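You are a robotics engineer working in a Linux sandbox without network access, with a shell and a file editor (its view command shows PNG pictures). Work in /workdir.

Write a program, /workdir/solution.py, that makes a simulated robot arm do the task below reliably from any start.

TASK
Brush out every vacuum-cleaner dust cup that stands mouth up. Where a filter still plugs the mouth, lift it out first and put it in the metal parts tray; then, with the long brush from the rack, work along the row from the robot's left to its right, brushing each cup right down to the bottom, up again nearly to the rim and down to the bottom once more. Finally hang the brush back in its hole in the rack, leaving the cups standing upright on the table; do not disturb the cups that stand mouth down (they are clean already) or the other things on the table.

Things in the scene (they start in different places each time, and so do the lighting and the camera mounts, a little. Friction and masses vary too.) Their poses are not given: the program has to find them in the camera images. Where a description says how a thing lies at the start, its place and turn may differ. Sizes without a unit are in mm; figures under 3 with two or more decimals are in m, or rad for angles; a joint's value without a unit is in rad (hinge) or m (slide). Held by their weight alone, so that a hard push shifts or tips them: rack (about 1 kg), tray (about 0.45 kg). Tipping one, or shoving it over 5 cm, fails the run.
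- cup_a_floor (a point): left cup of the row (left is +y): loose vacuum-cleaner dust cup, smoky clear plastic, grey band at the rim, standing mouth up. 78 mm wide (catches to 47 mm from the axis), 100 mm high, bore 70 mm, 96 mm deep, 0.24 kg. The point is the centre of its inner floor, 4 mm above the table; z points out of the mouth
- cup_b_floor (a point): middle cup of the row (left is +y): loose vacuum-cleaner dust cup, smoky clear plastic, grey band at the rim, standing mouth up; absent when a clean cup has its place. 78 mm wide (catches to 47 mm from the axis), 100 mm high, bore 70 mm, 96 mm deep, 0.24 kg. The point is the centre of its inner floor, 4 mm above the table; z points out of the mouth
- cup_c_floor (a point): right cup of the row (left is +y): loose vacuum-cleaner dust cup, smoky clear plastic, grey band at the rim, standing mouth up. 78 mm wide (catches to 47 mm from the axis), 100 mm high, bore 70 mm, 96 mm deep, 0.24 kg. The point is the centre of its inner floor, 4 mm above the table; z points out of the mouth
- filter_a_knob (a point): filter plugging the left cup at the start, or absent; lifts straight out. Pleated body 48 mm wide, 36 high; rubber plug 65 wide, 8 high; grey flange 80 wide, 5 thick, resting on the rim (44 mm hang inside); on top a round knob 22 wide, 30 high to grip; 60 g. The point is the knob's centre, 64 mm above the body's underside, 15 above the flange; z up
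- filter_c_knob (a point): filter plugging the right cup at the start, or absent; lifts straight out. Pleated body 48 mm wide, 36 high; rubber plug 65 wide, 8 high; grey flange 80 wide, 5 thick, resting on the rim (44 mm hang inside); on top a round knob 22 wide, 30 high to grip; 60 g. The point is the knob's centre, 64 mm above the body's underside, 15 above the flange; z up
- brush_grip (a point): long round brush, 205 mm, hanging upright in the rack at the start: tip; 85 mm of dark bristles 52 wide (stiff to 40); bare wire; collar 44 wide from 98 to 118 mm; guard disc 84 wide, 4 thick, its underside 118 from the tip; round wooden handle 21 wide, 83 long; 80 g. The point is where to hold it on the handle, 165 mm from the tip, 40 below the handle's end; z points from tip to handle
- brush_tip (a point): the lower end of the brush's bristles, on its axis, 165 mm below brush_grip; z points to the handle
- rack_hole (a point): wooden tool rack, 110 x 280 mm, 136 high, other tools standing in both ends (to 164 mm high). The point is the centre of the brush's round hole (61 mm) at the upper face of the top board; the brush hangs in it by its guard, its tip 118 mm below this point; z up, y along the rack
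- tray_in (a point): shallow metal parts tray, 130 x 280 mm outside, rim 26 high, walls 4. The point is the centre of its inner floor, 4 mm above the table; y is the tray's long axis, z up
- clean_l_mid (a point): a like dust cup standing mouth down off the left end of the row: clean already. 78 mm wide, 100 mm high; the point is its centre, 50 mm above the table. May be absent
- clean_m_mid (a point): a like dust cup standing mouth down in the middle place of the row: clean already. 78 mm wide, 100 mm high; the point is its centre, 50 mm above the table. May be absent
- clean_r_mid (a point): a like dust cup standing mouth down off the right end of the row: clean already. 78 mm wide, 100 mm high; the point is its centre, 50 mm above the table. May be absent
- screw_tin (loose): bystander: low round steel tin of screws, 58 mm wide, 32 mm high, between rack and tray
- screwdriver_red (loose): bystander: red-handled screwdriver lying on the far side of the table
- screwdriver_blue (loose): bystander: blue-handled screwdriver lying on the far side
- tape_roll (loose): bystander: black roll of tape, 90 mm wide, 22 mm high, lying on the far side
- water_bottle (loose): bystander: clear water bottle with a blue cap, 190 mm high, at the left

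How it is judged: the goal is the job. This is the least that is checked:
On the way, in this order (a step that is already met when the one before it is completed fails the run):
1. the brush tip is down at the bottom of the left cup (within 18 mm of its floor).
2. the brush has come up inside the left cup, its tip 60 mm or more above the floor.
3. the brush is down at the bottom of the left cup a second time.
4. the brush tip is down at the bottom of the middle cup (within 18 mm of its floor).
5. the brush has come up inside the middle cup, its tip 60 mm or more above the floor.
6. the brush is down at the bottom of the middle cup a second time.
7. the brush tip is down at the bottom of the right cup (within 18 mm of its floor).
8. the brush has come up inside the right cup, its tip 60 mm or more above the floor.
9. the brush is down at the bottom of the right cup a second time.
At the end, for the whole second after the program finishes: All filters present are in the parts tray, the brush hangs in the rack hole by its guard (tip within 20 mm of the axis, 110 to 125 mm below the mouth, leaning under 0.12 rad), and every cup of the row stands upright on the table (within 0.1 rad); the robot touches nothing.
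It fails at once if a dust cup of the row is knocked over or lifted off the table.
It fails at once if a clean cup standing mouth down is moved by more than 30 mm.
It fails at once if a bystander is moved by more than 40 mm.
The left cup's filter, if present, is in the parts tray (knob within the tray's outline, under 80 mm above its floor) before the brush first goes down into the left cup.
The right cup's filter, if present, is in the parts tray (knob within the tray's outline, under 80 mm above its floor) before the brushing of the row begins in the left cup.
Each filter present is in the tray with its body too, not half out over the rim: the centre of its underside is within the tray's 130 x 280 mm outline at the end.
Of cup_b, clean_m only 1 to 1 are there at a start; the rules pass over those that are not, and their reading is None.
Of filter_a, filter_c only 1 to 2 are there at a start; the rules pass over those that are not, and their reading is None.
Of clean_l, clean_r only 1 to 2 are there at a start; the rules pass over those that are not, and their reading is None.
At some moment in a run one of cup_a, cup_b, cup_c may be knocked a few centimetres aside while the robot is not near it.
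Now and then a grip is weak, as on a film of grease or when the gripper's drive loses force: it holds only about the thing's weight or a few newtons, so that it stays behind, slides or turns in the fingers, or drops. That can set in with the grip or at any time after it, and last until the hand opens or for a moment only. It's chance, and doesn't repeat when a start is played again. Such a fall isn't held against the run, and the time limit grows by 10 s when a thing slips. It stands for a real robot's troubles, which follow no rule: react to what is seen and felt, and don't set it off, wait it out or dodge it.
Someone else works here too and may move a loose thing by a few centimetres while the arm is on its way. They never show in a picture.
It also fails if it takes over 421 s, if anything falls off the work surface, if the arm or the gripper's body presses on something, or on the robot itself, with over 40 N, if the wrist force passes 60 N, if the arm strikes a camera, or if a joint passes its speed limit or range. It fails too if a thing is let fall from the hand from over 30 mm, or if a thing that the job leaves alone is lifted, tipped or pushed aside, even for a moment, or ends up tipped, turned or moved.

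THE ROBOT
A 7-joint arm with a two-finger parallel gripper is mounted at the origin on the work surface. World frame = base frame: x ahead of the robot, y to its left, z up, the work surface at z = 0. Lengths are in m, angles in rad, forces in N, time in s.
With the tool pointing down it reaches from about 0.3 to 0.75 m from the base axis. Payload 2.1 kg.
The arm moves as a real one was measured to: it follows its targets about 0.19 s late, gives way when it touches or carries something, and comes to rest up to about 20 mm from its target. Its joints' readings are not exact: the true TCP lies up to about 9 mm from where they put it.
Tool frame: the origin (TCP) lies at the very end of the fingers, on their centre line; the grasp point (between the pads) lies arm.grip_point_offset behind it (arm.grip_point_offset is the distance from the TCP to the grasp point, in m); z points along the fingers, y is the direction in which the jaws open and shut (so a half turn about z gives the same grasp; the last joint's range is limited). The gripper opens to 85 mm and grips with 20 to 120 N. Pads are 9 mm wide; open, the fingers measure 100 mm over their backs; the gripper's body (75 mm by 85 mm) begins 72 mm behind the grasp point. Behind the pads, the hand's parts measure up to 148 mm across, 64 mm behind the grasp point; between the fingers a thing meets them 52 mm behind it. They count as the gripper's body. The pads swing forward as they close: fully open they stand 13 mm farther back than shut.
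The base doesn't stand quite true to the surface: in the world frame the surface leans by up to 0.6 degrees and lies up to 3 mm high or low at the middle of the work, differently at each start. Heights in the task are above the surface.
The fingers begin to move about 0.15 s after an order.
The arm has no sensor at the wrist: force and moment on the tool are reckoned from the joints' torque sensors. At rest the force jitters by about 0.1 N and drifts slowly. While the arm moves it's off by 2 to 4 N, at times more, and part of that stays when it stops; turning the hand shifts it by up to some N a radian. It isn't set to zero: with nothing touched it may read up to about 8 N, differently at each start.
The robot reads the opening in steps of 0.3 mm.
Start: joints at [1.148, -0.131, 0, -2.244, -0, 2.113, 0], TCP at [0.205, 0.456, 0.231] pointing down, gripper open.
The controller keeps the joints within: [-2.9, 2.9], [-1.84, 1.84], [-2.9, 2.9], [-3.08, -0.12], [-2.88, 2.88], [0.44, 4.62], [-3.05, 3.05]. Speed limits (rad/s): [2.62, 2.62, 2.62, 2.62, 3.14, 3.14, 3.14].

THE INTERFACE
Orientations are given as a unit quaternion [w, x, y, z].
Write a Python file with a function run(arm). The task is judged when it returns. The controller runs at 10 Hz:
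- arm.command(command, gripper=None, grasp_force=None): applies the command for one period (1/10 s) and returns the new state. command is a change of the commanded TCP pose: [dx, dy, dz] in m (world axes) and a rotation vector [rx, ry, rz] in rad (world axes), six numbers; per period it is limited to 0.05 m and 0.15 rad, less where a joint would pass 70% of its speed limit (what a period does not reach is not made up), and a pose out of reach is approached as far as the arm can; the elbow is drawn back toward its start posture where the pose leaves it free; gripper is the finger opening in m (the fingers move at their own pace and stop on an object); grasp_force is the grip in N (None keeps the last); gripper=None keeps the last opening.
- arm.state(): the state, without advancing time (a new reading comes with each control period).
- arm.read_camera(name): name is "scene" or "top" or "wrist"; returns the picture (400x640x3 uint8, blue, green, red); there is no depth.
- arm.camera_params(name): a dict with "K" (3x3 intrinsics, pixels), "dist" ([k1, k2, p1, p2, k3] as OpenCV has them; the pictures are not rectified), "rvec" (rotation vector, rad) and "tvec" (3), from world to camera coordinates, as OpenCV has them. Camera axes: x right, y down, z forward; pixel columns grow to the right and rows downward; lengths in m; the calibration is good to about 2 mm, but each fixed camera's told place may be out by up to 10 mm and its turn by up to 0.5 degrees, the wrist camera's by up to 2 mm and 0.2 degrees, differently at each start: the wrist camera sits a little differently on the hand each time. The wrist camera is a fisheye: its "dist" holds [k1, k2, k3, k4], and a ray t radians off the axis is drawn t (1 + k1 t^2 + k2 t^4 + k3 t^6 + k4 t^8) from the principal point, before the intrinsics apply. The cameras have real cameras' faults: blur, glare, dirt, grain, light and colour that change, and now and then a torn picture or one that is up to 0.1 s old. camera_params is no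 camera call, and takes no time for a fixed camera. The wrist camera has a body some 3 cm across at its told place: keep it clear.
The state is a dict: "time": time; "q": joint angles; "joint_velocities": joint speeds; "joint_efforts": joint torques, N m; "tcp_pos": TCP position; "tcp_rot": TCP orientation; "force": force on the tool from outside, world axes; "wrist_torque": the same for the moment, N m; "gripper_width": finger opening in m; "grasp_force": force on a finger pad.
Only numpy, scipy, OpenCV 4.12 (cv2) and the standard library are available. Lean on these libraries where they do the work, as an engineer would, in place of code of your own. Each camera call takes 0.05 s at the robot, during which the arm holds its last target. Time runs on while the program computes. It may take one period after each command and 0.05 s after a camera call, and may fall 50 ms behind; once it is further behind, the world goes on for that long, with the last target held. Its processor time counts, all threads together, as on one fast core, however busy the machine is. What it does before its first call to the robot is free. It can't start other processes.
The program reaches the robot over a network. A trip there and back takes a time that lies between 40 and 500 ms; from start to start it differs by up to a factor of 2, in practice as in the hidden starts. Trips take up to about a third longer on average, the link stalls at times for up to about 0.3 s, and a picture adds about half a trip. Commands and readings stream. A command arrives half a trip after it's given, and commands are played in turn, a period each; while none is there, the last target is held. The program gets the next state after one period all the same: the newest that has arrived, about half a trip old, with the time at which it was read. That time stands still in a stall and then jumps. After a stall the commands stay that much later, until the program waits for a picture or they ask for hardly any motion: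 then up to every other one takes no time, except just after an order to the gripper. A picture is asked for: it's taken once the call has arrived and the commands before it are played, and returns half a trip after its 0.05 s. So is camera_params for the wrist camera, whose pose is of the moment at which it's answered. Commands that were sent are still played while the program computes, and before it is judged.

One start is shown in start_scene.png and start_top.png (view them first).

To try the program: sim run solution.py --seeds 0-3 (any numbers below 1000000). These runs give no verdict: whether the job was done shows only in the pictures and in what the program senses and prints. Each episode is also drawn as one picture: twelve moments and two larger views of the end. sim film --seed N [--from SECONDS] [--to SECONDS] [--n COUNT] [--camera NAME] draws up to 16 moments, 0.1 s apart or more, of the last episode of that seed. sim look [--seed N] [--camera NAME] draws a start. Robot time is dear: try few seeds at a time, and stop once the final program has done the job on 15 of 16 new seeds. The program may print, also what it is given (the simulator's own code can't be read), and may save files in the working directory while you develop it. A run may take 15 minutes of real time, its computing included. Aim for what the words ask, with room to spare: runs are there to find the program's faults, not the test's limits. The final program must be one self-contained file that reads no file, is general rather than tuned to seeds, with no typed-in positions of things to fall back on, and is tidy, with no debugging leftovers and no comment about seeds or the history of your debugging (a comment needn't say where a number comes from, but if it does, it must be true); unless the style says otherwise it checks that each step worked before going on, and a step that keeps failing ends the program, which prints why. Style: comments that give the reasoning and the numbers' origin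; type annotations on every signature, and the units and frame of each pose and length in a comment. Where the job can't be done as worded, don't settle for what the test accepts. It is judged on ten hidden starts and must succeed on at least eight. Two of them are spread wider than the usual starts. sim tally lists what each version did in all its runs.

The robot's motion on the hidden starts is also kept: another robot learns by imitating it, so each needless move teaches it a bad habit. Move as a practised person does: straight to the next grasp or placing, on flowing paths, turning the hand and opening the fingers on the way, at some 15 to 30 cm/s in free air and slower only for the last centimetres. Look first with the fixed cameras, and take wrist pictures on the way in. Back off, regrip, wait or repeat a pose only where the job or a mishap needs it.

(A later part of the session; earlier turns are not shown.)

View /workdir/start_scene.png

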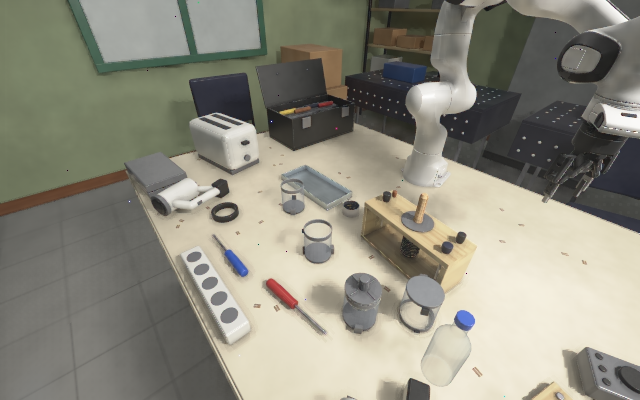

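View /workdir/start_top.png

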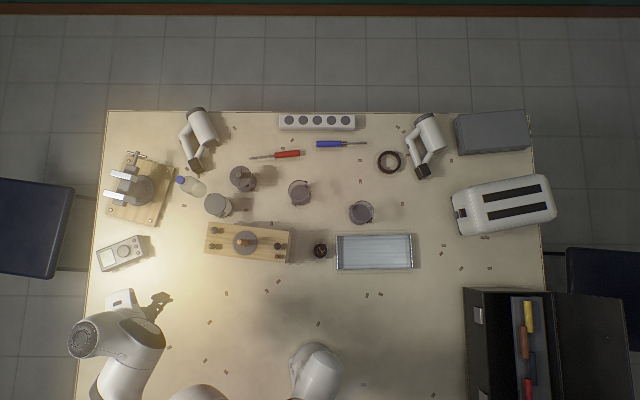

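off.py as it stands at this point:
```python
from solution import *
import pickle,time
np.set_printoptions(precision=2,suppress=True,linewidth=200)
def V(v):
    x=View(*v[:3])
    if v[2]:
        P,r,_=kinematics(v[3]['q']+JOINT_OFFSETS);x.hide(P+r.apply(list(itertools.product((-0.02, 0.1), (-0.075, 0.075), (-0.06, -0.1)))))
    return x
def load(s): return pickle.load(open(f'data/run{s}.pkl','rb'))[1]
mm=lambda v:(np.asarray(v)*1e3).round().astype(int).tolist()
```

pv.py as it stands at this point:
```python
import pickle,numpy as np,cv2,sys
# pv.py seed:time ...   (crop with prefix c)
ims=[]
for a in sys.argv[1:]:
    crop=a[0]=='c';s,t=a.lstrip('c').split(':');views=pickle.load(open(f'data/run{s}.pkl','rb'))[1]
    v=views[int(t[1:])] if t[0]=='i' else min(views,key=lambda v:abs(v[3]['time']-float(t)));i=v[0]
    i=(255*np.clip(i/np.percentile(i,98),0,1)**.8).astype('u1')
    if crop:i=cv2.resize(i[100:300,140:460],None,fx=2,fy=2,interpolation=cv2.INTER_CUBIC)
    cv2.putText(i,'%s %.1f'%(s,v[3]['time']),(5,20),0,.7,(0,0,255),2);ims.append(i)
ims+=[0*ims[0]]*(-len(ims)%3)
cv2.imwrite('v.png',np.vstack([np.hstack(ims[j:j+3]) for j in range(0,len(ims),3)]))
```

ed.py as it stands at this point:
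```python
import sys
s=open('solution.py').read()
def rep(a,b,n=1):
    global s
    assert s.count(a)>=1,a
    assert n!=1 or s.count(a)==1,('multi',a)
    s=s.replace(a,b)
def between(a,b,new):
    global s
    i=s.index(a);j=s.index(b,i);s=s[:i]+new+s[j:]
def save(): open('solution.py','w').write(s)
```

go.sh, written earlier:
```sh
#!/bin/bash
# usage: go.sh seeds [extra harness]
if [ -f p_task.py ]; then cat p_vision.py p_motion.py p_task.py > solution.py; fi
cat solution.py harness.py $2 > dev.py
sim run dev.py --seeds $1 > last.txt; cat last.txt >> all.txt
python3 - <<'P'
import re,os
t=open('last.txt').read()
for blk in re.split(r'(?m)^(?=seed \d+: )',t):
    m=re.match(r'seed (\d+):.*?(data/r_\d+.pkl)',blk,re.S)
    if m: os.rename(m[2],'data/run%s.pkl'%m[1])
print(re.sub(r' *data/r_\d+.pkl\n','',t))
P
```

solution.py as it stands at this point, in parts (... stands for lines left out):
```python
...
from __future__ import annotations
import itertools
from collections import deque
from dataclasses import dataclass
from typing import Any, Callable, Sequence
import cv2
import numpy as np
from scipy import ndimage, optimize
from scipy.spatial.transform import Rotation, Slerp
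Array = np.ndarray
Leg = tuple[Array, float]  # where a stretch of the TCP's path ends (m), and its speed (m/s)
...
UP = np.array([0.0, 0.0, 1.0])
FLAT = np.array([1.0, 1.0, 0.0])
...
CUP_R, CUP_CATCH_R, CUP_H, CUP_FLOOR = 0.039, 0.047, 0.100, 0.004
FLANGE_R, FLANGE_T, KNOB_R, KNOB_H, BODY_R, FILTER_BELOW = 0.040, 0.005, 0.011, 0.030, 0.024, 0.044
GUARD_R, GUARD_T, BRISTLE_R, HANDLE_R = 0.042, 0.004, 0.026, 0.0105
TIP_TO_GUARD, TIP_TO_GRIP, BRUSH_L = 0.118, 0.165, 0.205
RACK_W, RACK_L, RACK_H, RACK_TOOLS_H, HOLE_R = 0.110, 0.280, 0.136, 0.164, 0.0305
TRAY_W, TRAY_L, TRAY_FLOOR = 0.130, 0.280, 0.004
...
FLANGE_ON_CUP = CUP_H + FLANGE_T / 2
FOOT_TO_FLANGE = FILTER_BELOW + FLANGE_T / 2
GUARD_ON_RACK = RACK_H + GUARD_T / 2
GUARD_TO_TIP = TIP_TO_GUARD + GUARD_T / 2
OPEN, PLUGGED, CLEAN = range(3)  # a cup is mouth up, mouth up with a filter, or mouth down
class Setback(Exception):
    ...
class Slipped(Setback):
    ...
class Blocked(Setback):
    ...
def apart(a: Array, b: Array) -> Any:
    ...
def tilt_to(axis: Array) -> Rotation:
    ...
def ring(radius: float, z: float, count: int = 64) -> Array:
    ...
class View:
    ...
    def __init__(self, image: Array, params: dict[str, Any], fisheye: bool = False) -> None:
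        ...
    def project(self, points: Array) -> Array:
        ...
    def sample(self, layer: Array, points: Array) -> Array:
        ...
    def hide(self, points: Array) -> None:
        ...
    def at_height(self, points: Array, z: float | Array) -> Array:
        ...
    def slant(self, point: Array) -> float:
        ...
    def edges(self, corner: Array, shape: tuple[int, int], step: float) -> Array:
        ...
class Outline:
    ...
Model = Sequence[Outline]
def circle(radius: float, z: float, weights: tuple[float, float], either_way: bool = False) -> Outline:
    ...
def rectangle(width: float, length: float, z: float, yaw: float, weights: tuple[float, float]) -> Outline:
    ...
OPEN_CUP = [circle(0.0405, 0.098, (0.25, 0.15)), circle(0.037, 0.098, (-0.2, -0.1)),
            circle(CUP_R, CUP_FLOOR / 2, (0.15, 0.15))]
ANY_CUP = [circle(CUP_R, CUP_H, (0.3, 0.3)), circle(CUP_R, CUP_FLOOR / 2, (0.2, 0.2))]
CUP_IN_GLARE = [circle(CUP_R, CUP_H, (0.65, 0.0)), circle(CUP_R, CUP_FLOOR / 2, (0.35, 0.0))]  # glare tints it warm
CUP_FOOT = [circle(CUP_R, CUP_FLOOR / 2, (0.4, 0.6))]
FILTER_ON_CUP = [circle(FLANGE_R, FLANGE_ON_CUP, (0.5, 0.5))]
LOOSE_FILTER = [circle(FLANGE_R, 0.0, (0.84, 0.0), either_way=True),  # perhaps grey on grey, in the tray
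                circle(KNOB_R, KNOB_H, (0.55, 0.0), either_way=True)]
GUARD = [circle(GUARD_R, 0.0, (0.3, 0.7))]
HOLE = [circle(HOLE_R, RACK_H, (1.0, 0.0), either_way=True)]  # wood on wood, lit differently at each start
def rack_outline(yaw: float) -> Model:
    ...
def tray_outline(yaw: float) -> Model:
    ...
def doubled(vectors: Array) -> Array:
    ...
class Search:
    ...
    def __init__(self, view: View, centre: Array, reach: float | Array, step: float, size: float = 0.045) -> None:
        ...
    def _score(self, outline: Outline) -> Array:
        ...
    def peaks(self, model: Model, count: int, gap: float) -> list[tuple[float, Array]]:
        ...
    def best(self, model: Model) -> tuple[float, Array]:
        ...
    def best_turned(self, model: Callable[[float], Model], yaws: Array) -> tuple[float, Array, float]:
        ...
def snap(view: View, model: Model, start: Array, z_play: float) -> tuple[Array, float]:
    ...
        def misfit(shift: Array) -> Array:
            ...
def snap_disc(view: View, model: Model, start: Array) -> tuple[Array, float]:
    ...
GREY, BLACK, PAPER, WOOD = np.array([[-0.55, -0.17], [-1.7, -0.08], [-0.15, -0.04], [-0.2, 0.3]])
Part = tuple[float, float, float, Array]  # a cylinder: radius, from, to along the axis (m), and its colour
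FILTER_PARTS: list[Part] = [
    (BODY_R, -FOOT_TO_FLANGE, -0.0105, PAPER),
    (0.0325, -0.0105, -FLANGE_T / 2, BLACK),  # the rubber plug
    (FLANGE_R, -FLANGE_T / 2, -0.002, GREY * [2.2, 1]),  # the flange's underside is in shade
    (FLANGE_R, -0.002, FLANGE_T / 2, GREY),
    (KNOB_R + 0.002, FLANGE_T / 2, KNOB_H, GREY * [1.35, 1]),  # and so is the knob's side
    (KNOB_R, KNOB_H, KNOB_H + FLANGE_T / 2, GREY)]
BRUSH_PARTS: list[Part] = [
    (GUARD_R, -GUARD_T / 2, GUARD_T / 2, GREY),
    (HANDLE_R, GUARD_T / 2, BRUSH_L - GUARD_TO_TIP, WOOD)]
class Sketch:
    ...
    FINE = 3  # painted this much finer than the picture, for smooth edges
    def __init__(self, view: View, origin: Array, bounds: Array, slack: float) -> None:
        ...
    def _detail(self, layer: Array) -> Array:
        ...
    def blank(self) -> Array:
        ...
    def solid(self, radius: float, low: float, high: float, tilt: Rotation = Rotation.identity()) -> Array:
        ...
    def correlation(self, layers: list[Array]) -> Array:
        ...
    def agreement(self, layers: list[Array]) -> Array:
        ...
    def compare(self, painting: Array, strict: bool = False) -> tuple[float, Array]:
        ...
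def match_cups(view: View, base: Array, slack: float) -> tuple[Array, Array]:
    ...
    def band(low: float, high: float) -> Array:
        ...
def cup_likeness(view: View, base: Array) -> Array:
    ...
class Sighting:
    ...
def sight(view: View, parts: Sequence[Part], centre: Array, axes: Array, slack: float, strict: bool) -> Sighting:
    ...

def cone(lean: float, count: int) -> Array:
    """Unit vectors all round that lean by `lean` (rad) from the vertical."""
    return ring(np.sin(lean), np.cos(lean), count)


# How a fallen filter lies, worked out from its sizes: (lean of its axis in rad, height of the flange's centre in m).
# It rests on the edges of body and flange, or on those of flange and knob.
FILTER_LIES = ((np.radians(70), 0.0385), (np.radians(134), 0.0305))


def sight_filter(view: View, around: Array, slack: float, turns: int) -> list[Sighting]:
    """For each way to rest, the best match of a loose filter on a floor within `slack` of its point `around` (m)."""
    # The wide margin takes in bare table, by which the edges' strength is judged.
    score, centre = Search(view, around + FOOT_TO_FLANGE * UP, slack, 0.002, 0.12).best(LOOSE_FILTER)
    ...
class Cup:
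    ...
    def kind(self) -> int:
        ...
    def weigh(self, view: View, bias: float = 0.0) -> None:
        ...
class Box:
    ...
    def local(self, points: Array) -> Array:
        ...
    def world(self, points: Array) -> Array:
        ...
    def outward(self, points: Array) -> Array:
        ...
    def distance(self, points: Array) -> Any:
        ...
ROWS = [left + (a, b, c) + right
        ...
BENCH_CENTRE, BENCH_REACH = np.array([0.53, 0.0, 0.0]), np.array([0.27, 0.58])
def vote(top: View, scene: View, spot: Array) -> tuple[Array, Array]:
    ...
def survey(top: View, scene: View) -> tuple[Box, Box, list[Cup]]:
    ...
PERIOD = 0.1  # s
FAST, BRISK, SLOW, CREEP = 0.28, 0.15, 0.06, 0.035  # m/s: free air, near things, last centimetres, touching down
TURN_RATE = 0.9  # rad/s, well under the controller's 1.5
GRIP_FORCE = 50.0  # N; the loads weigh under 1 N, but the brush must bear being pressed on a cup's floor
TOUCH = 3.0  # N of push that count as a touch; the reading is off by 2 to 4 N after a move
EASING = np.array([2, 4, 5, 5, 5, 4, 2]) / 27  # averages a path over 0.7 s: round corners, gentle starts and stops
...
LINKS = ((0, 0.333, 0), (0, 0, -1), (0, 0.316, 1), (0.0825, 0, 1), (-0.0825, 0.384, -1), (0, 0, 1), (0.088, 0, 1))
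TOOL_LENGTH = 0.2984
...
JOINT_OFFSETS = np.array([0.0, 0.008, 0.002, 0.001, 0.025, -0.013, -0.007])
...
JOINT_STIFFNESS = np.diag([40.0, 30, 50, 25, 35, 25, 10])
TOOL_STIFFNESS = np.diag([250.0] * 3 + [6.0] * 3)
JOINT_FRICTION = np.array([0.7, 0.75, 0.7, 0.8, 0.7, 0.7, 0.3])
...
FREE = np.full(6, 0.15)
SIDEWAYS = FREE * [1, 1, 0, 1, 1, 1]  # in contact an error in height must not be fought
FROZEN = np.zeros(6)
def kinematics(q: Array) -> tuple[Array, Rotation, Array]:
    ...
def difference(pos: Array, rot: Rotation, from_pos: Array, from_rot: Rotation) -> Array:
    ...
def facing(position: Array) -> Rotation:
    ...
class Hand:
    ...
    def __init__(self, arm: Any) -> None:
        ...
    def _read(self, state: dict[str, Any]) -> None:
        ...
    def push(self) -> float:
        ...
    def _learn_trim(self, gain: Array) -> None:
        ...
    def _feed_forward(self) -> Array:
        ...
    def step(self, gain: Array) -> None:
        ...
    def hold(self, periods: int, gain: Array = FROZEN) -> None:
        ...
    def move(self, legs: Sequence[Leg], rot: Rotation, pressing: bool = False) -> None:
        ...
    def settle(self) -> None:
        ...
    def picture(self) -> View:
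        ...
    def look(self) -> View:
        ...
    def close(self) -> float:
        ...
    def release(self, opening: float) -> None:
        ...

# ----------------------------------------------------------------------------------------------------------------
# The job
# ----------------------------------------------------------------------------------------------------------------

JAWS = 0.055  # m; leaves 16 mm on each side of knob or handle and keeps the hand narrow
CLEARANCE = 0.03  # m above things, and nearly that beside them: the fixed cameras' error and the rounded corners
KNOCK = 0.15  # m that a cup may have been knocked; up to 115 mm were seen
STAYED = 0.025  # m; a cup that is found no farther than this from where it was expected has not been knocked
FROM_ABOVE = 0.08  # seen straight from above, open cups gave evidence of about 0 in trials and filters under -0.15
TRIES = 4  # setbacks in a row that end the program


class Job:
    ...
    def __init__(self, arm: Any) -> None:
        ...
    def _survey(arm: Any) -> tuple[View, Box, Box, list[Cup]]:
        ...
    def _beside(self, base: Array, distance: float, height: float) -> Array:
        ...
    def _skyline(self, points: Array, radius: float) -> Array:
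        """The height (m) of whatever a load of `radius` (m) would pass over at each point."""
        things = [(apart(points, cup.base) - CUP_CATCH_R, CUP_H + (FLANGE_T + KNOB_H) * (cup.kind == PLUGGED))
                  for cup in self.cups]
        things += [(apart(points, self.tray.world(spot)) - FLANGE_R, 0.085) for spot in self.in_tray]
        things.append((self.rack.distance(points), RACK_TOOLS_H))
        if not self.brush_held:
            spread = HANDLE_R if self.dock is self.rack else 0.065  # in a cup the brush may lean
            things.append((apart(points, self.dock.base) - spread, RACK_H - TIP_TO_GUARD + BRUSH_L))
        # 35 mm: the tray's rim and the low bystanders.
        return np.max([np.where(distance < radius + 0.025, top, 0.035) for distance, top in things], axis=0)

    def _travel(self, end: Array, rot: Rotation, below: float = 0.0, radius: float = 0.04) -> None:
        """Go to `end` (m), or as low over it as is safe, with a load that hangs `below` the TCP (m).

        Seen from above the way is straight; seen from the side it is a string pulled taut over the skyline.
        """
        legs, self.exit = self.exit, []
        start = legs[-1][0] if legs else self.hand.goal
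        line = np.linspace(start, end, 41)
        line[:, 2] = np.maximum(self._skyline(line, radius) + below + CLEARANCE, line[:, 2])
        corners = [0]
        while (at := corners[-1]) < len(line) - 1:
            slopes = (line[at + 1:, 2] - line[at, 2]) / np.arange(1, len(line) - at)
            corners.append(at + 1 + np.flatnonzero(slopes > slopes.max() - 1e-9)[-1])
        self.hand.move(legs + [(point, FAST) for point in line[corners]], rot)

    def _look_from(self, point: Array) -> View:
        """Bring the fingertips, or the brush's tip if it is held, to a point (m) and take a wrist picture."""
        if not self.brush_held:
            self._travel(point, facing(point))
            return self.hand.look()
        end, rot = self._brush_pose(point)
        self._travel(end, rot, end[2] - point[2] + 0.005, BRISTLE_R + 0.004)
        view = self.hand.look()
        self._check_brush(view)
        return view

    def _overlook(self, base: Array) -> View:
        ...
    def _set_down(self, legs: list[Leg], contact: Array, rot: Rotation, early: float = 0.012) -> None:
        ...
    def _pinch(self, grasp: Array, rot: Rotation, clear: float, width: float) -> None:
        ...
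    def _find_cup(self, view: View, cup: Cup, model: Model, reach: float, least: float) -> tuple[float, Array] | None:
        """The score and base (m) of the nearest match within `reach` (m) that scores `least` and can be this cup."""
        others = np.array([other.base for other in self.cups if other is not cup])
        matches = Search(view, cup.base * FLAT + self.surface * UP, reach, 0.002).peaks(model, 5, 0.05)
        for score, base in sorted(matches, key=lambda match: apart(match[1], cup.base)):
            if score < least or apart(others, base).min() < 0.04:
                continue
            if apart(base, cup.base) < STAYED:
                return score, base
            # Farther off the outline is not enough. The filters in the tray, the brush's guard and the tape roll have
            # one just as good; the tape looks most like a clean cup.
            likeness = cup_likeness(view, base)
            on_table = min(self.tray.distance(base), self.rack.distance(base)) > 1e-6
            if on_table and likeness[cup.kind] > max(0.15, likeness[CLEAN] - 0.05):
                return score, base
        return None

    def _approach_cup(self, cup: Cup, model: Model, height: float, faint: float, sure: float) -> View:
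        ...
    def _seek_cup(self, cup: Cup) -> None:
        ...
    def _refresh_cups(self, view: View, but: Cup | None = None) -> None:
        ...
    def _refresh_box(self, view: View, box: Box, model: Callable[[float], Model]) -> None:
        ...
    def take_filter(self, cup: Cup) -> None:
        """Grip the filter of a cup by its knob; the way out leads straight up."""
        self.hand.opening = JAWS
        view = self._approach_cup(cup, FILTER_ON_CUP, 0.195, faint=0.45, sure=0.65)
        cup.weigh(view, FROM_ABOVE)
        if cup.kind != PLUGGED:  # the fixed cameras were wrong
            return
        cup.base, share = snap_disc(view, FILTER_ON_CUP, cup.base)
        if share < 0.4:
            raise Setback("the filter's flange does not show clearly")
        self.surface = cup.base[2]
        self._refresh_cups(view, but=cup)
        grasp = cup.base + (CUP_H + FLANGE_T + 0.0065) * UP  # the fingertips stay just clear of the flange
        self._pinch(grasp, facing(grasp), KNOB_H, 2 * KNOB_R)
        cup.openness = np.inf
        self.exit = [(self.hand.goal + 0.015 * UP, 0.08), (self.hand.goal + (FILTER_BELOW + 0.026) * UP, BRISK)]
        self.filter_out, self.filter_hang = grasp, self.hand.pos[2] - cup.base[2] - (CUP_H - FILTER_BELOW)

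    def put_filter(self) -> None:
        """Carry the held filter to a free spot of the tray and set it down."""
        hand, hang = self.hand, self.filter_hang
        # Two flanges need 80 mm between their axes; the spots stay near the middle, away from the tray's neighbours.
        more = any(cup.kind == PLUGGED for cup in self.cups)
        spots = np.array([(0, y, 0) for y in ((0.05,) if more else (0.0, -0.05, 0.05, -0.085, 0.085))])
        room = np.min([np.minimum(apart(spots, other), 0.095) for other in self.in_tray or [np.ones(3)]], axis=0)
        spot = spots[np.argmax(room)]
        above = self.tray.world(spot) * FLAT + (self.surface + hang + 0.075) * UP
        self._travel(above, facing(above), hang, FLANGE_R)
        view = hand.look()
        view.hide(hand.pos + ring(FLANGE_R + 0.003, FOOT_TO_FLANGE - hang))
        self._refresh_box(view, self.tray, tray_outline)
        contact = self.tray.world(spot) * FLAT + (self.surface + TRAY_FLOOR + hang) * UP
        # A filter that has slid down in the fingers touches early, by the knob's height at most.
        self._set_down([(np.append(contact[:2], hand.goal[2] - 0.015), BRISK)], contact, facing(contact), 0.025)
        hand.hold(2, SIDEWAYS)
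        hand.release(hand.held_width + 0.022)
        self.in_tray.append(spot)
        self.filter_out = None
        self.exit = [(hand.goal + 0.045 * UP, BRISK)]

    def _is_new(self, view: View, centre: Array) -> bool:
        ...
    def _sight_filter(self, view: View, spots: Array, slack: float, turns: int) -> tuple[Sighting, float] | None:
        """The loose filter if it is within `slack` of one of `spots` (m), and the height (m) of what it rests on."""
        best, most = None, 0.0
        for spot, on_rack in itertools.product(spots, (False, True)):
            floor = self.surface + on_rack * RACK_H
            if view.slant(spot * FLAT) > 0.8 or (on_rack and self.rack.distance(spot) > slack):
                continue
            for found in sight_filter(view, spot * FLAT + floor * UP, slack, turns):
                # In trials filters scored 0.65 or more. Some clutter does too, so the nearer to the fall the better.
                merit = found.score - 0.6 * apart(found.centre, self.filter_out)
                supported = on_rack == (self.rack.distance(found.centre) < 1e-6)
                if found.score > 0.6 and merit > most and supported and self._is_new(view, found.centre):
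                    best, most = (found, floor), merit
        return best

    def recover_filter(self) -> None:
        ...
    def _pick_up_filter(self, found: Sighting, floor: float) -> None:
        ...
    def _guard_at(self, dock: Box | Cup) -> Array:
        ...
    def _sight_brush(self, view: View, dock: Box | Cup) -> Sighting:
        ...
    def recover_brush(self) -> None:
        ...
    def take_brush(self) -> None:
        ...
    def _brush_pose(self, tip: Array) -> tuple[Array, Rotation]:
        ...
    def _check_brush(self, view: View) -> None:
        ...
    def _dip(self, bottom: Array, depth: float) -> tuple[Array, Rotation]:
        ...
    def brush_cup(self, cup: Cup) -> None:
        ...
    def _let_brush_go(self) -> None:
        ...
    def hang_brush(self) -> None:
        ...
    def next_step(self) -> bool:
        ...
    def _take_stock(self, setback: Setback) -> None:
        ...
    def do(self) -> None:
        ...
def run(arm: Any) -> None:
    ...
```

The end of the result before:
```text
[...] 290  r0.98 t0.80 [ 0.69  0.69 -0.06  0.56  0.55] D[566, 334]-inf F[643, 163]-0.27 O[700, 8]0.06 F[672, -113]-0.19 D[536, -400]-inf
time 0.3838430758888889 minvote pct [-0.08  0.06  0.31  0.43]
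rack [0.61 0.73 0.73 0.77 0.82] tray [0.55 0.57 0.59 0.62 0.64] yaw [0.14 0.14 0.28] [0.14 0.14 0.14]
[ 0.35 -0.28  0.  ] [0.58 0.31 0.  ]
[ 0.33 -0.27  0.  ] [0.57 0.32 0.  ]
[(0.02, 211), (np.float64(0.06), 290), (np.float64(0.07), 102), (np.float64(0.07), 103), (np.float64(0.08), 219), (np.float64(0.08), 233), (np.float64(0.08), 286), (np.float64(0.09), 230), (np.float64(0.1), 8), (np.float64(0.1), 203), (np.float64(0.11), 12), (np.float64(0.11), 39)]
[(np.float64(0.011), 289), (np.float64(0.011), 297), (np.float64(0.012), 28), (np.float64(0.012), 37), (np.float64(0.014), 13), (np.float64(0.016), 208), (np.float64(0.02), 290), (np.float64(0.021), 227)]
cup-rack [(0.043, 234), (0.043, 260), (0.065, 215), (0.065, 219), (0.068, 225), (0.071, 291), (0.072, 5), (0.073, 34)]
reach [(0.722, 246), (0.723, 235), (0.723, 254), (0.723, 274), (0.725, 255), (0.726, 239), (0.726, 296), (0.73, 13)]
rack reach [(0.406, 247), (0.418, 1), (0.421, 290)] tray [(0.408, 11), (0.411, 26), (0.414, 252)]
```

```bash
cd /workdir && cat > a.py <<'P'
from off import *
vs=load(16)
for i in (3,4):
    v=V(vs[i]);print(v.project(np.array([.535,.33,.04])))
    for f in sight_filter(v,np.array([.535,.33,0.003]),.04,24): print(f,v.project(f.centre))
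    for lean in (50,60,70,80,90,110,120,134):
        print(lean,[round(sight(v,FILTER_PARTS,np.array([.535,.33,.042]),cone(np.radians(lean),24),.04,st).score,2) for st in (1,0)],end=';')
    print()
P
python3 a.py; python3 pv.py c16:i4 c16:i3
```

View /workdir/v.png

```text
[311.17 148.92]
Sighting(score=np.float64(0.6276707887649536), centre=array([0.52, 0.33, 0.05]), axis=array([0., 0., 1.])) [319.75 157.2 ]
Sighting(score=0.35636383295059204, centre=array([0.57, 0.3 , 0.04]), axis=array([-0.94,  0.  ,  0.34])) [304.16 125.01]
Sighting(score=0.4705928862094879, centre=array([0.56, 0.32, 0.03]), axis=array([-0.19, -0.69, -0.69])) [303.28 135.82]
50 [0.32, 0.25];60 [0.32, 0.24];70 [0.36, 0.22];80 [0.55, 0.28];90 [0.63, 0.37];110 [0.55, 0.37];120 [0.47, 0.37];134 [0.45, 0.38];
[294.62 153.36]
Sighting(score=np.float64(0.0), centre=array([0.54, 0.33, 0.05]), axis=array([0., 0., 1.])) [289.31 152.31]
Sighting(score=0.34506940841674805, centre=array([0.57, 0.33, 0.04]), axis=array([-0.94,  0.  ,  0.34])) [273.63 142.59]
Sighting(score=0.4673464298248291, centre=array([0.51, 0.33, 0.03]), axis=array([ 0.51, -0.51, -0.69])) [310.09 164.21]
50 [0.3, 0.24];60 [0.32, 0.25];70 [0.35, 0.23];80 [0.5, 0.26];90 [0.62, 0.38];110 [0.52, 0.35];120 [0.49, 0.35];134 [0.46, 0.32];
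```

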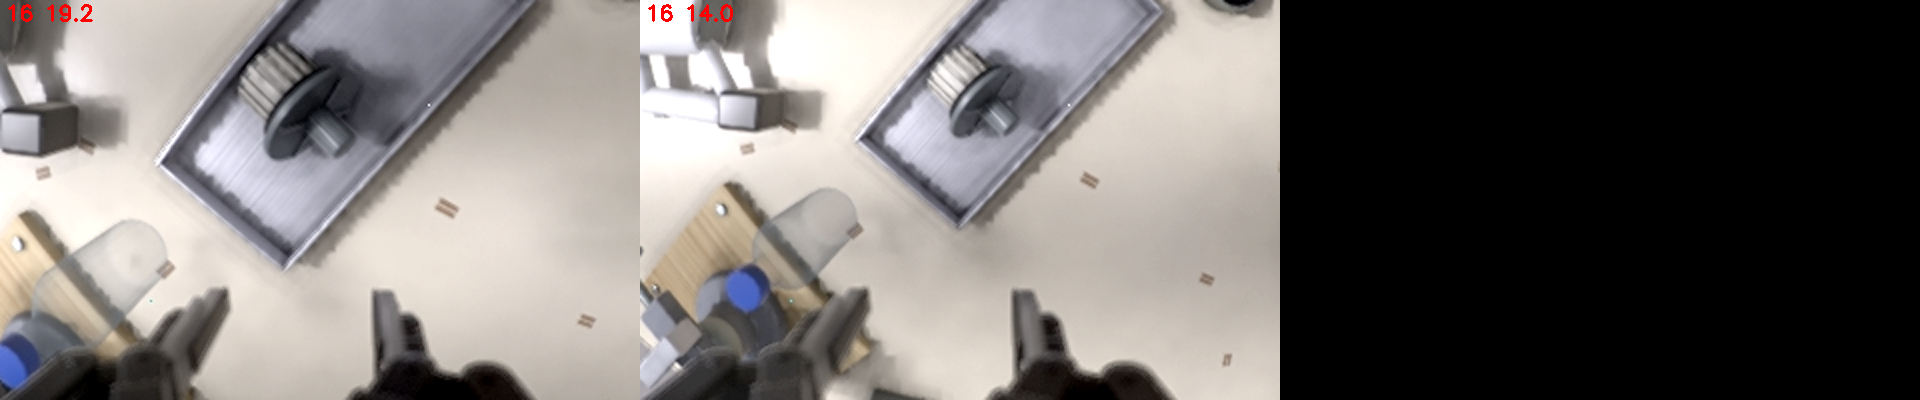

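```bash
cd /workdir && cat > e.py <<'P'
from ed import *
rep('''# It rests on the edges of body and flange, or on those of flange and knob.
FILTER_LIES = ((np.radians(70), 0.0385), (np.radians(134), 0.0305))''','''# It rests on the edges of body and flange, about level with its body propped on something, or on flange and knob.
FILTER_LIES = ((np.radians(70), 0.0385), (np.radians(89), FLANGE_R), (np.radians(134), 0.0305))''')
rep("filters scored 0.65 or more. Some","filters scored over 0.6. Some")
save()
P
python3 e.py; ./go.sh 103,203,219,234
```

```text
seed 103: ran (75.91 s, 0.55 s of it while the program computed)
  peaks (forces smoothed over 0.04 s; joint_speed as a share of its limit): {'wrist_N': 6.93, 'joint_speed': 0.38}; upsets: ['cup_b was moved 18 mm at 10.7 s', 'cup_b knocked at 22.6 s']
  printed:
    [  1.6] F[693, 190]-0.11 O[572, -21]0.47 F[623, -221]-0.07 D[595, -328]-inf rack [505, 310] tray [395, -215]
    [  8.9] take_filter cup 0.98 [-2, -12] | disc 0.97 z -3 | close [-1, 0, -2] 20 50
    [ 15.1] put_filter release 4.6
    [ 21.9] take_filter cup 0.97 [-2, -16] | disc 0.95 z -5 | close [0, 4, -2] 19 49
    [ 27.3] put_filter release 2.0
    [ 34.6] take_brush disc 1.0 z 134 | close [1, -1, -1] 19 49
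    [ 44.4] brush_cup cup 0.45 [-6, 0] | foot 0.31 | top 84 push 4.9
    [ 54.5] brush_cup cup 0.47 [2, 4] | foot 0.38 | top 88 push 3.7
    [ 63.5] brush_cup cup 0.47 [-2, 2] | foot 0.39 | top 88 push 3.3
    [ 74.5] hang_brush hole 0.92 | release 3.6 | disc 0.91 z 134
    [ 74.5] Done: the filters are in the tray, the cups are brushed and the brush hangs in the rack.
seed 203: ran (62.75 s, 0.49 s of it while the program computed)
  peaks (forces smoothed over 0.04 s; joint_speed as a share of its limit): {'wrist_N': 9.14, 'joint_speed': 0.31}; upsets: ['cup_c knocked at 14.2 s']
  printed:
    [  1.6] D[644, 358]-inf F[618, 162]-0.14 O[700, -78]0.21 O[655, -228]0.12 D[555, -366]-inf rack [485, 310] tray [470, -180]
    [  8.2] take_filter cup 0.91 [2, -14] | disc 0.95 z -2 | close [-2, 2, -1] 20 50
    [ 13.9] put_filter release 6.2
    [ 21.1] take_brush disc 1.0 z 134 | close [0, -3, -2] 19 49
    [ 31.1] brush_cup cup 0.46 [-2, 2] | foot 0.4 | top 86 push 4.9
    [ 40.7] brush_cup cup 0.5 [0, 0] | foot 0.39 | top 84 push 4.5
    [ 50.3] brush_cup cup 0.47 [0, 2] | foot 0.38 | top 86 push 4.1
    [ 61.3] hang_brush hole 0.97 | release 1.8 | disc 0.89 z 133
    [ 61.3] Done: the filters are in the tray, the cups are brushed and the brush hangs in the rack.
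seed 219: ran (66.43 s, 0.47 s of it while the program computed)
  peaks (forces smoothed over 0.04 s; joint_speed as a share of its limit): {'wrist_N': 7.87, 'joint_speed': 0.35}; upsets: ['tray was moved 19 mm at 10.3 s', 'cup_c knocked at 15.1 s']
  printed:
    [  1.4] F[693, 98]-0.09 D[582, -17]-0.27 F[571, -157]-0.20 D[515, -387]-inf rack [580, 195] tray [435, -215]
    [  7.8] take_filter cup 0.72 [14, -4] | disc 0.83 z -1 | close [0, 1, 0] 19 49
    [ 13.8] put_filter release 4.8
    [ 25.3] take_filter nocup | nocup | cup 0.55 [126, 144] | cup 0.6 [-2, -2] | disc 0.8 z 2 | close [1, 1, 0] 19 51
    [ 31.0] put_filter release 4.7
    [ 37.3] take_brush disc 1.0 z 138 | close [-1, 0, -1] 19 49
    [ 46.8] brush_cup cup 0.37 [-4, -2] | foot 0.35 | top 88 push 4.4
    [ 55.4] brush_cup cup 0.37 [0, -2] | foot 0.35 | top 84 push 4.7
    [ 65.0] hang_brush hole 0.76 | release 8.6 | disc 0.91 z 138
    [ 65.0] Done: the filters are in the tray, the cups are brushed and the brush hangs in the rack.
seed 234: ran (75.2 s, 0.6 s of it while the program computed)
  peaks (forces smoothed over 0.04 s; joint_speed as a share of its limit): {'wrist_N': 7.54, 'joint_speed': 0.49}; upsets: ['cup_b was moved 15 mm at 17.7 s', 'cup_b knocked at 35.6 s']
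  printed:
    [  1.7] D[591, 409]-inf F[531, 60]-0.15 O[708, -37]0.40 F[616, -125]-0.14 D[579, -408]-inf rack [480, 240] tray [480, -225]
    [  7.9] take_filter cup 0.69 [-6, 6] | disc 0.91 z 5 | close [0, 3, 0] 19 49
    [ 13.3] put_filter release -0.5
    [ 19.7] take_filter cup 0.94 [2, -2] | disc 0.94 z -2 | close [0, 2, -2] 20 50
    [ 25.1] put_filter release -0.7
    [ 31.8] take_brush disc 0.89 z 137 | close [2, -3, -1] 19 49
    [ 42.0] brush_cup cup 0.41 [-6, 4] | foot 0.35 | top 86 push 4.6
    [ 53.3] brush_cup cup 0.2 [46, 16] | cup 0.3 [4, 6] | foot 0.35 | top 86 push 5.1
    [ 63.6] brush_cup cup 0.47 [6, 2] | foot 0.36 | top 86 push 4.3
    [ 73.8] hang_brush hole 0.89 | release 6.2 | disc 0.89 z 136
    [ 73.8] Done: the filters are in the tray, the cups are brushed and the brush hangs in the rack.
seed 103 drawn, picture: /workdir/pics/film_199_103.png
seed 203 drawn, picture: /workdir/pics/film_199_203.png
seed 219 drawn, picture: /workdir/pics/film_199_219.png
seed 234 drawn, picture: /workdir/pics/film_199_234.png
4 run
```

```bash
cd /workdir && python3 pv.py 219:i3 219:i4 219:i5 219:i6 219:i7 219:i8 234:44.5 234:46.5 234:50
```

View /workdir/v.png

View /workdir/pics/film_199_219.png

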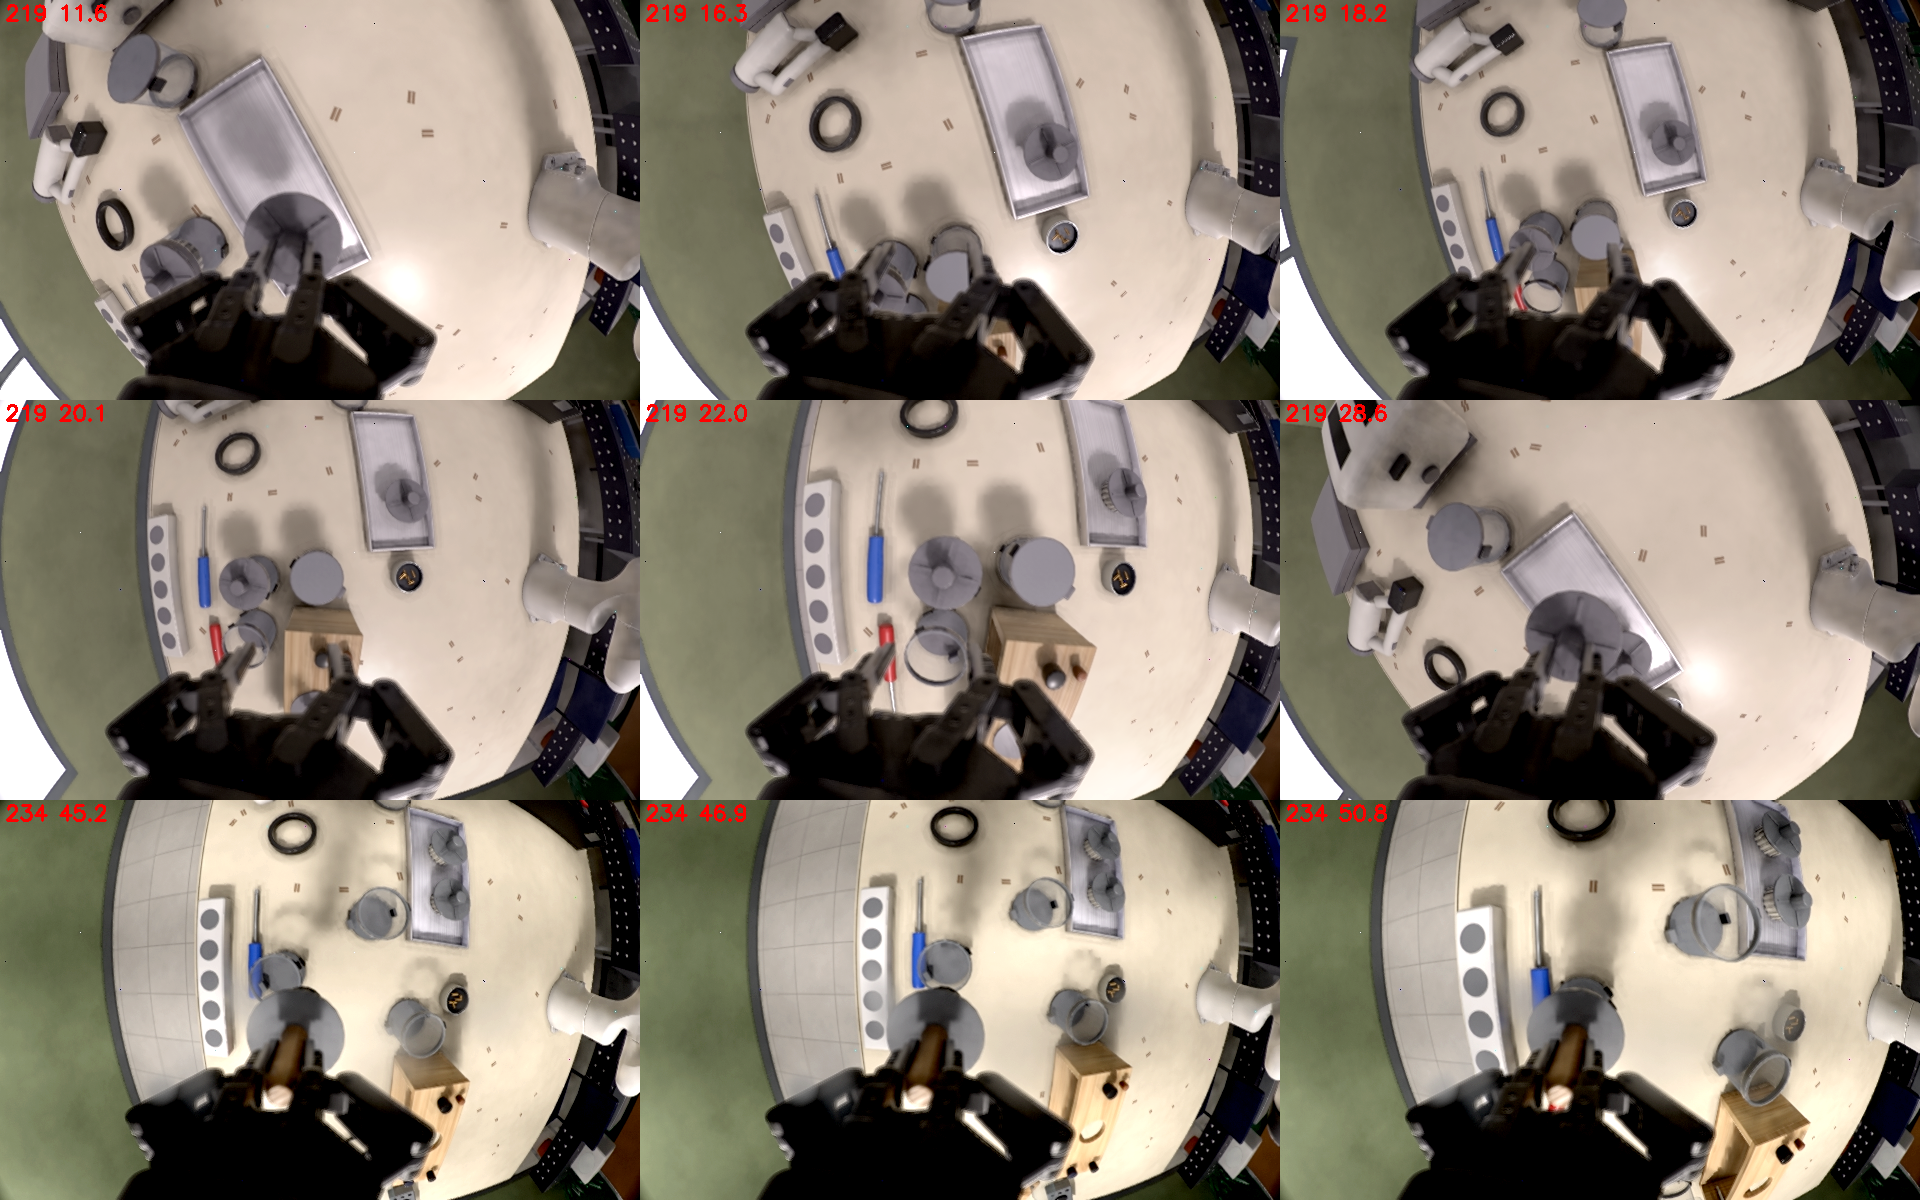

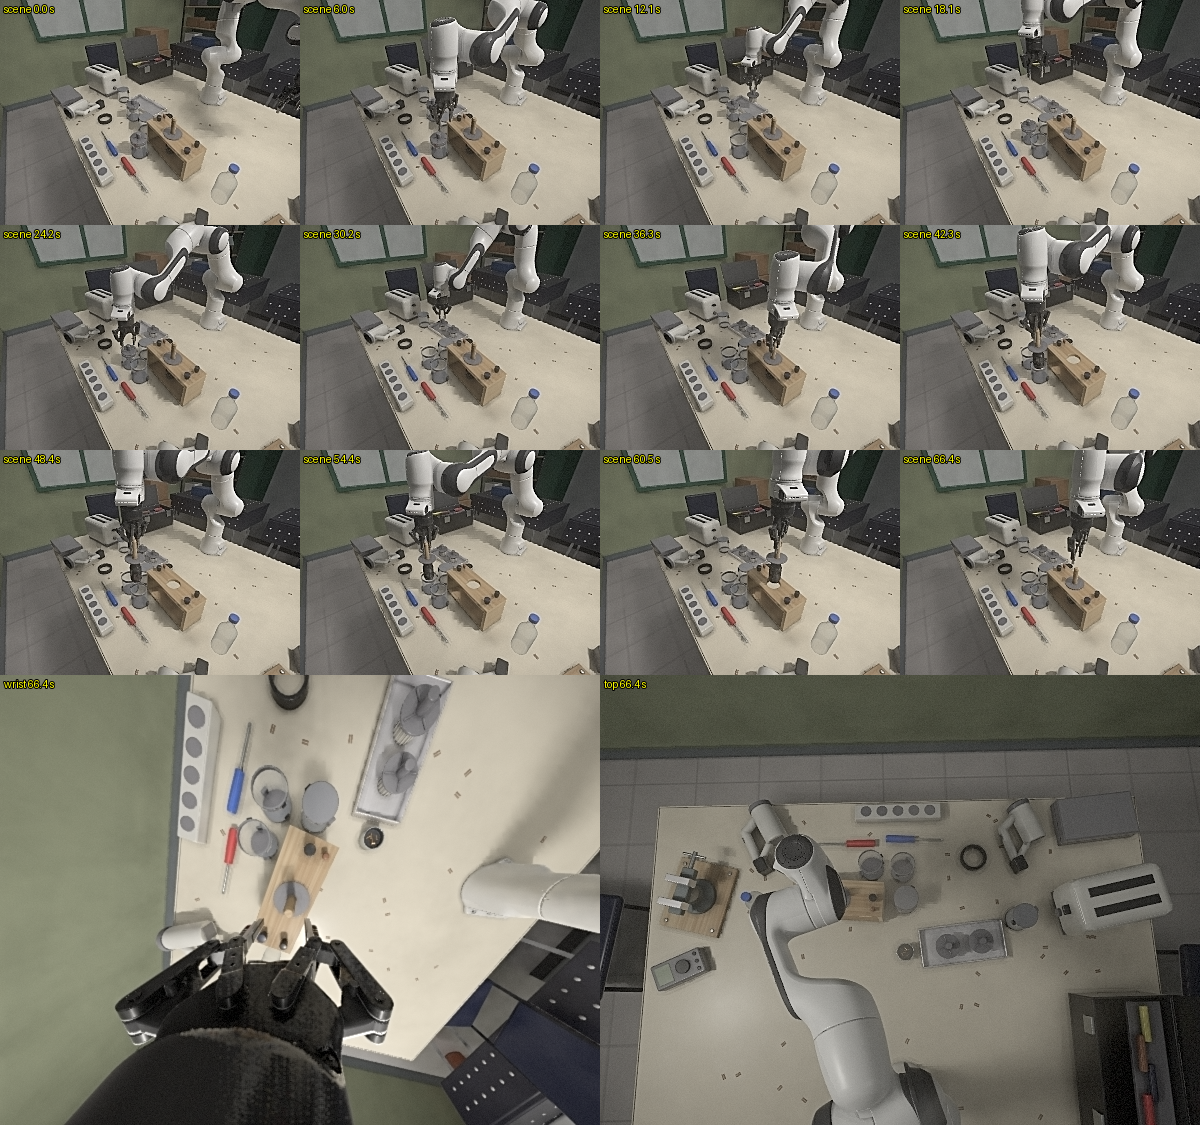

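```bash
cd /workdir && cat > e.py <<'P'
from ed import *
rep('KNOCK = 0.15  # m that a cup may have been knocked; up to 115 mm were seen','KNOCK = 0.21  # m that a cup may have been knocked; mostly it is under 90 mm, but 190 mm were seen')
rep(".peaks(model, 5, 0.05)",".peaks(model, 8, 0.05)")
between('        things = [(apart(points, cup.base) - CUP_CATCH_R, CUP_H + (FLANGE_T','        if not self.brush_held:\n            spread','''        things = [(self.rack.distance(points), RACK_TOOLS_H)]
        things += [(apart(points, cup.base) - FLANGE_R, CUP_H + FLANGE_T + KNOB_H)
                   for cup in self.cups if cup.kind == PLUGGED]
''')
between('        # 35 mm: the tray','\n    def _travel','''        lowest = CUP_H + FLANGE_T  # a cup may have been knocked anywhere since it was last seen
        return np.max([np.where(distance < radius + 0.025, top, lowest) for distance, top in things], axis=0)
''')
rep("(self.surface + hang + 0.075) * UP","(hang + CUP_H + FLANGE_T + CLEARANCE) * UP")
rep("(FILTER_BELOW + 0.026) * UP, BRISK)]","(FILTER_BELOW + 0.03) * UP, BRISK)]")
rep("[(np.append(contact[:2], hand.goal[2] - 0.015), BRISK)], contact","[(contact + 0.09 * UP, 0.2), (contact + 0.05 * UP, 0.2)], contact")
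save()
P
python3 e.py; grep -n "def put_filter" -A24 solution.py; awk 'length>120{print FILENAME": "FNR}' solution.py
```

```text
955:    def put_filter(self) -> None:
956-        """Carry the held filter to a free spot of the tray and set it down."""
957-        hand, hang = self.hand, self.filter_hang
958-        # Two flanges need 80 mm between their axes; the spots stay near the middle, away from the tray's neighbours.
959-        more = any(cup.kind == PLUGGED for cup in self.cups)
960-        spots = np.array([(0, y, 0) for y in ((0.05,) if more else (0.0, -0.05, 0.05, -0.085, 0.085))])
961-        room = np.min([np.minimum(apart(spots, other), 0.095) for other in self.in_tray or [np.ones(3)]], axis=0)
962-        spot = spots[np.argmax(room)]
963-        above = self.tray.world(spot) * FLAT + (hang + CUP_H + FLANGE_T + CLEARANCE) * UP
964-        self._travel(above, facing(above), hang, FLANGE_R)
965-        view = hand.look()
966-        view.hide(hand.pos + ring(FLANGE_R + 0.003, FOOT_TO_FLANGE - hang))
967-        self._refresh_box(view, self.tray, tray_outline)
968-        contact = self.tray.world(spot) * FLAT + (self.surface + TRAY_FLOOR + hang) * UP
969-        # A filter that has slid down in the fingers touches early, by the knob's height at most.
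970-        self._set_down([(contact + 0.09 * UP, 0.2), (contact + 0.05 * UP, 0.2)], contact, facing(contact), 0.025)
971-        hand.hold(2, SIDEWAYS)
972-        hand.release(hand.held_width + 0.022)
973-        self.in_tray.append(spot)
974-        self.filter_out = None
975-        self.exit = [(hand.goal + 0.045 * UP, BRISK)]
976-
977-    def _is_new(self, view: View, centre: Array) -> bool:
978-        """Whether what a view shows at `centre` (m) is none of the round things that are accounted for."""
979-        known = [cup.base + z * UP for cup in self.cups for z in (0, CUP_H)]
```

```bash
cd /workdir && sed -i 's/\[(contact + 0.09 \* UP, 0.2), (contact + 0.05 \* UP, 0.2)\], contact/[(contact + 0.11 * UP, BRISK), (contact + 0.05 * UP, 0.2)], contact/' solution.py; awk 'length>120{print FILENAME": "FNR}' solution.py; ./go.sh 400-405
```

```text
seed 400: ran (62.43 s, 0.5 s of it while the program computed)
  peaks (forces smoothed over 0.04 s; joint_speed as a share of its limit): {'wrist_N': 8.18, 'joint_speed': 0.34}; upsets: ['cup_a knocked at 54.1 s']
  printed:
    [  1.4] D[609, 334]-inf F[636, 121]-0.26 D[690, -24]-0.72 F[675, -213]-0.22 rack [450, -185] tray [460, 245]
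    [  7.9] take_filter cup 0.94 [-12, 4] | disc 0.95 z 4 | close [-1, 0, -2] 20 49
    [ 13.3] put_filter release 3.9
    [ 20.1] take_filter cup 0.94 [-8, 4] | disc 0.89 z 1 | close [-1, 0, -2] 20 49
    [ 26.1] put_filter release 2.3
    [ 32.1] take_brush disc 1.0 z 140 | close [-1, 1, -1] 19 49
    [ 42.4] brush_cup cup 0.42 [-2, -2] | foot 0.4 | top 84 push 4.1
    [ 51.9] brush_cup cup 0.46 [2, 2] | foot 0.41 | top 87 push 4.4
    [ 61.0] hang_brush hole 0.86 | release 5.3 | disc 0.94 z 140
    [ 61.0] Done: the filters are in the tray, the cups are brushed and the brush hangs in the rack.
seed 401: ran (65.93 s, 0.51 s of it while the program computed)
  peaks (forces smoothed over 0.04 s; joint_speed as a share of its limit): {'wrist_N': 10.63, 'joint_speed': 0.39}; upsets: ['tray was moved 19 mm at 10.9 s']
  printed:
    [  1.6] F[548, 242]-0.26 D[621, 19]-0.84 F[708, -112]-0.24 D[546, -375]-inf rack [405, 250] tray [415, -245]
    [  7.5] take_filter cup 0.8 [-2, 2] | disc 0.92 z 0 | close [-2, 2, -2] 20 50
    [ 14.0] put_filter release 4.9
    [ 20.3] take_filter cup 0.93 [2, -2] | disc 0.94 z -2 | close [0, 3, -2] 20 50
    [ 26.1] put_filter release 4.8
    [ 33.0] take_brush disc 1.0 z 137 | close [0, 0, -1] 19 49
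    [ 43.8] brush_cup cup 0.26 [-2, 0] | foot 0.2 | top 90 push 3.4
    [ 54.0] brush_cup cup 0.39 [-2, 2] | foot 0.32 | top 87 push 4.2
    [ 64.5] hang_brush hole 0.93 | release 6.3 | disc 0.89 z 136
    [ 64.5] Done: the filters are in the tray, the cups are brushed and the brush hangs in the rack.
seed 402: ran (53.45 s, 0.49 s of it while the program computed)
  peaks (forces smoothed over 0.04 s; joint_speed as a share of its limit): {'wrist_N': 8.82, 'joint_speed': 0.33}; upsets: ['tray was moved 20 mm at 2.9 s']
  printed:
    [  1.7] D[458, 391]-inf O[568, 114]0.06 D[639, 12]-0.66 F[652, -152]-0.17 D[542, -367]-inf rack [410, -95] tray [375, 215]
    [  8.9] take_filter cup 0.93 [12, -4] | disc 0.97 z 0 | close [0, 1, 0] 20 50
    [ 15.4] put_filter release -0.1
    [ 21.6] take_brush disc 1.0 z 138 | close [-1, 1, -1] 19 49
    [ 32.3] brush_cup cup 0.47 [8, -8] | foot 0.45 | top 87 push 4.1
    [ 42.4] brush_cup cup 0.43 [0, 4] | foot 0.38 | top 88 push 3.7
    [ 52.0] hang_brush hole 0.85 | release 6.4 | disc 0.91 z 138
    [ 52.0] Done: the filters are in the tray, the cups are brushed and the brush hangs in the rack.
seed 403: ran (80.54 s, 0.6 s of it while the program computed)
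  peaks (forces smoothed over 0.04 s; joint_speed as a share of its limit): {'wrist_N': 6.66, 'joint_speed': 0.37}; upsets: ['cup_b was moved 28 mm at 6.1 s', 'cup_a knocked at 9.4 s']
  printed:
    [  1.7] D[576, 361]-inf F[566, 221]-0.14 O[673, 80]0.37 F[687, -104]-0.21 rack [535, -155] tray [370, 325]
    [  8.0] take_filter cup 0.83 [-4, 6] | disc 0.77 z -1 | close [-1, 2, -2] 20 49
    [ 13.4] put_filter release 5.4
    [ 20.7] take_filter cup 0.96 [-4, 10] | disc 0.95 z 0 | close [0, 0, -2] 20 49
    [ 27.3] put_filter release 4.0
    [ 33.7] take_brush disc 0.91 z 136 | close [0, 3, 0] 19 49
    [ 51.0] brush_cup nocup | nocup | cup 0.8 [-18, 26] | cup 0.3 [-2, 4] | foot 0.37 | top 88 push 3.6
    [ 60.6] brush_cup cup 0.45 [0, 2] | foot 0.32 | top 87 push 3.7
    [ 69.9] brush_cup cup 0.44 [-4, -2] | foot 0.36 | top 73 push 4.1
    [ 79.1] hang_brush hole 0.95 | release 4.7 | disc 0.92 z 136
    [ 79.1] Done: the filters are in the tray, the cups are brushed and the brush hangs in the rack.
seed 404: ran (65.61 s, 0.44 s of it while the program computed)
  peaks (forces smoothed over 0.04 s; joint_speed as a share of its limit): {'wrist_N': 6.67, 'joint_speed': 0.34}; upsets: ['tray was moved 27 mm at 11.1 s', 'cup_a knocked at 57.8 s']
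  printed:
    [  1.6] F[676, 207]-0.18 D[645, -38]-0.70 F[580, -139]-0.19 D[584, -400]-inf rack [450, 220] tray [395, -195]
    [  7.9] take_filter cup 0.92 [0, -4] | disc 0.89 z -1 | close [-1, 0, -2] 20 50
    [ 14.4] put_filter release 1.8
    [ 21.0] take_filter cup 0.85 [2, -4] | disc 0.95 z -2 | close [0, 2, -1] 19 50
    [ 26.4] put_filter release 1.6
    [ 33.1] take_brush disc 1.0 z 135 | close [-1, 0, -1] 19 49
    [ 43.2] brush_cup cup 0.42 [-2, -2] | foot 0.33 | top 86 push 4.8
    [ 53.9] brush_cup cup 0.46 [-4, 0] | foot 0.33 | top 88 push 4.0
    [ 64.2] hang_brush hole 0.89 | release 2.8 | disc 0.92 z 135
    [ 64.2] Done: the filters are in the tray, the cups are brushed and the brush hangs in the rack.
seed 405: ran (63.8 s, 0.63 s of it while the program computed)
  peaks (forces smoothed over 0.04 s; joint_speed as a share of its limit): {'wrist_N': 8.11, 'joint_speed': 0.29}; upsets: ['cup_c knocked at 55.3 s']
  printed:
    [  2.0] F[610, 85]-0.15 O[620, -69]0.50 O[526, -150]0.16 D[488, -399]-inf rack [410, 165] tray [375, -240]
    [  8.9] take_filter cup 0.94 [2, 14] | disc 0.81 z -3 | close [-1, 2, -2] 20 49
    [ 15.3] put_filter release 7.7
    [ 21.8] take_brush disc 0.91 z 134 | close [0, 0, 0] 19 49
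    [ 32.3] brush_cup cup 0.4 [0, -2] | foot 0.33 | top 88 push 3.7
    [ 42.6] brush_cup cup 0.42 [-2, 4] | foot 0.37 | top 88 push 4.7
    [ 52.1] brush_cup cup 0.43 [2, 0] | foot 0.36 | top 85 push 16.1
    [ 62.3] hang_brush hole 0.73 | release 3.4 | disc 0.91 z 133
    [ 62.3] Done: the filters are in the tray, the cups are brushed and the brush hangs in the rack.
seed 400 drawn, picture: /workdir/pics/film_205_400.png
seed 401 drawn, picture: /workdir/pics/film_205_401.png
seed 402 drawn, picture: /workdir/pics/film_205_402.png
seed 403 drawn, picture: /workdir/pics/film_205_403.png
seed 404 drawn, picture: /workdir/pics/film_205_404.png
seed 405 drawn, picture: /workdir/pics/film_205_405.png
6 run
```

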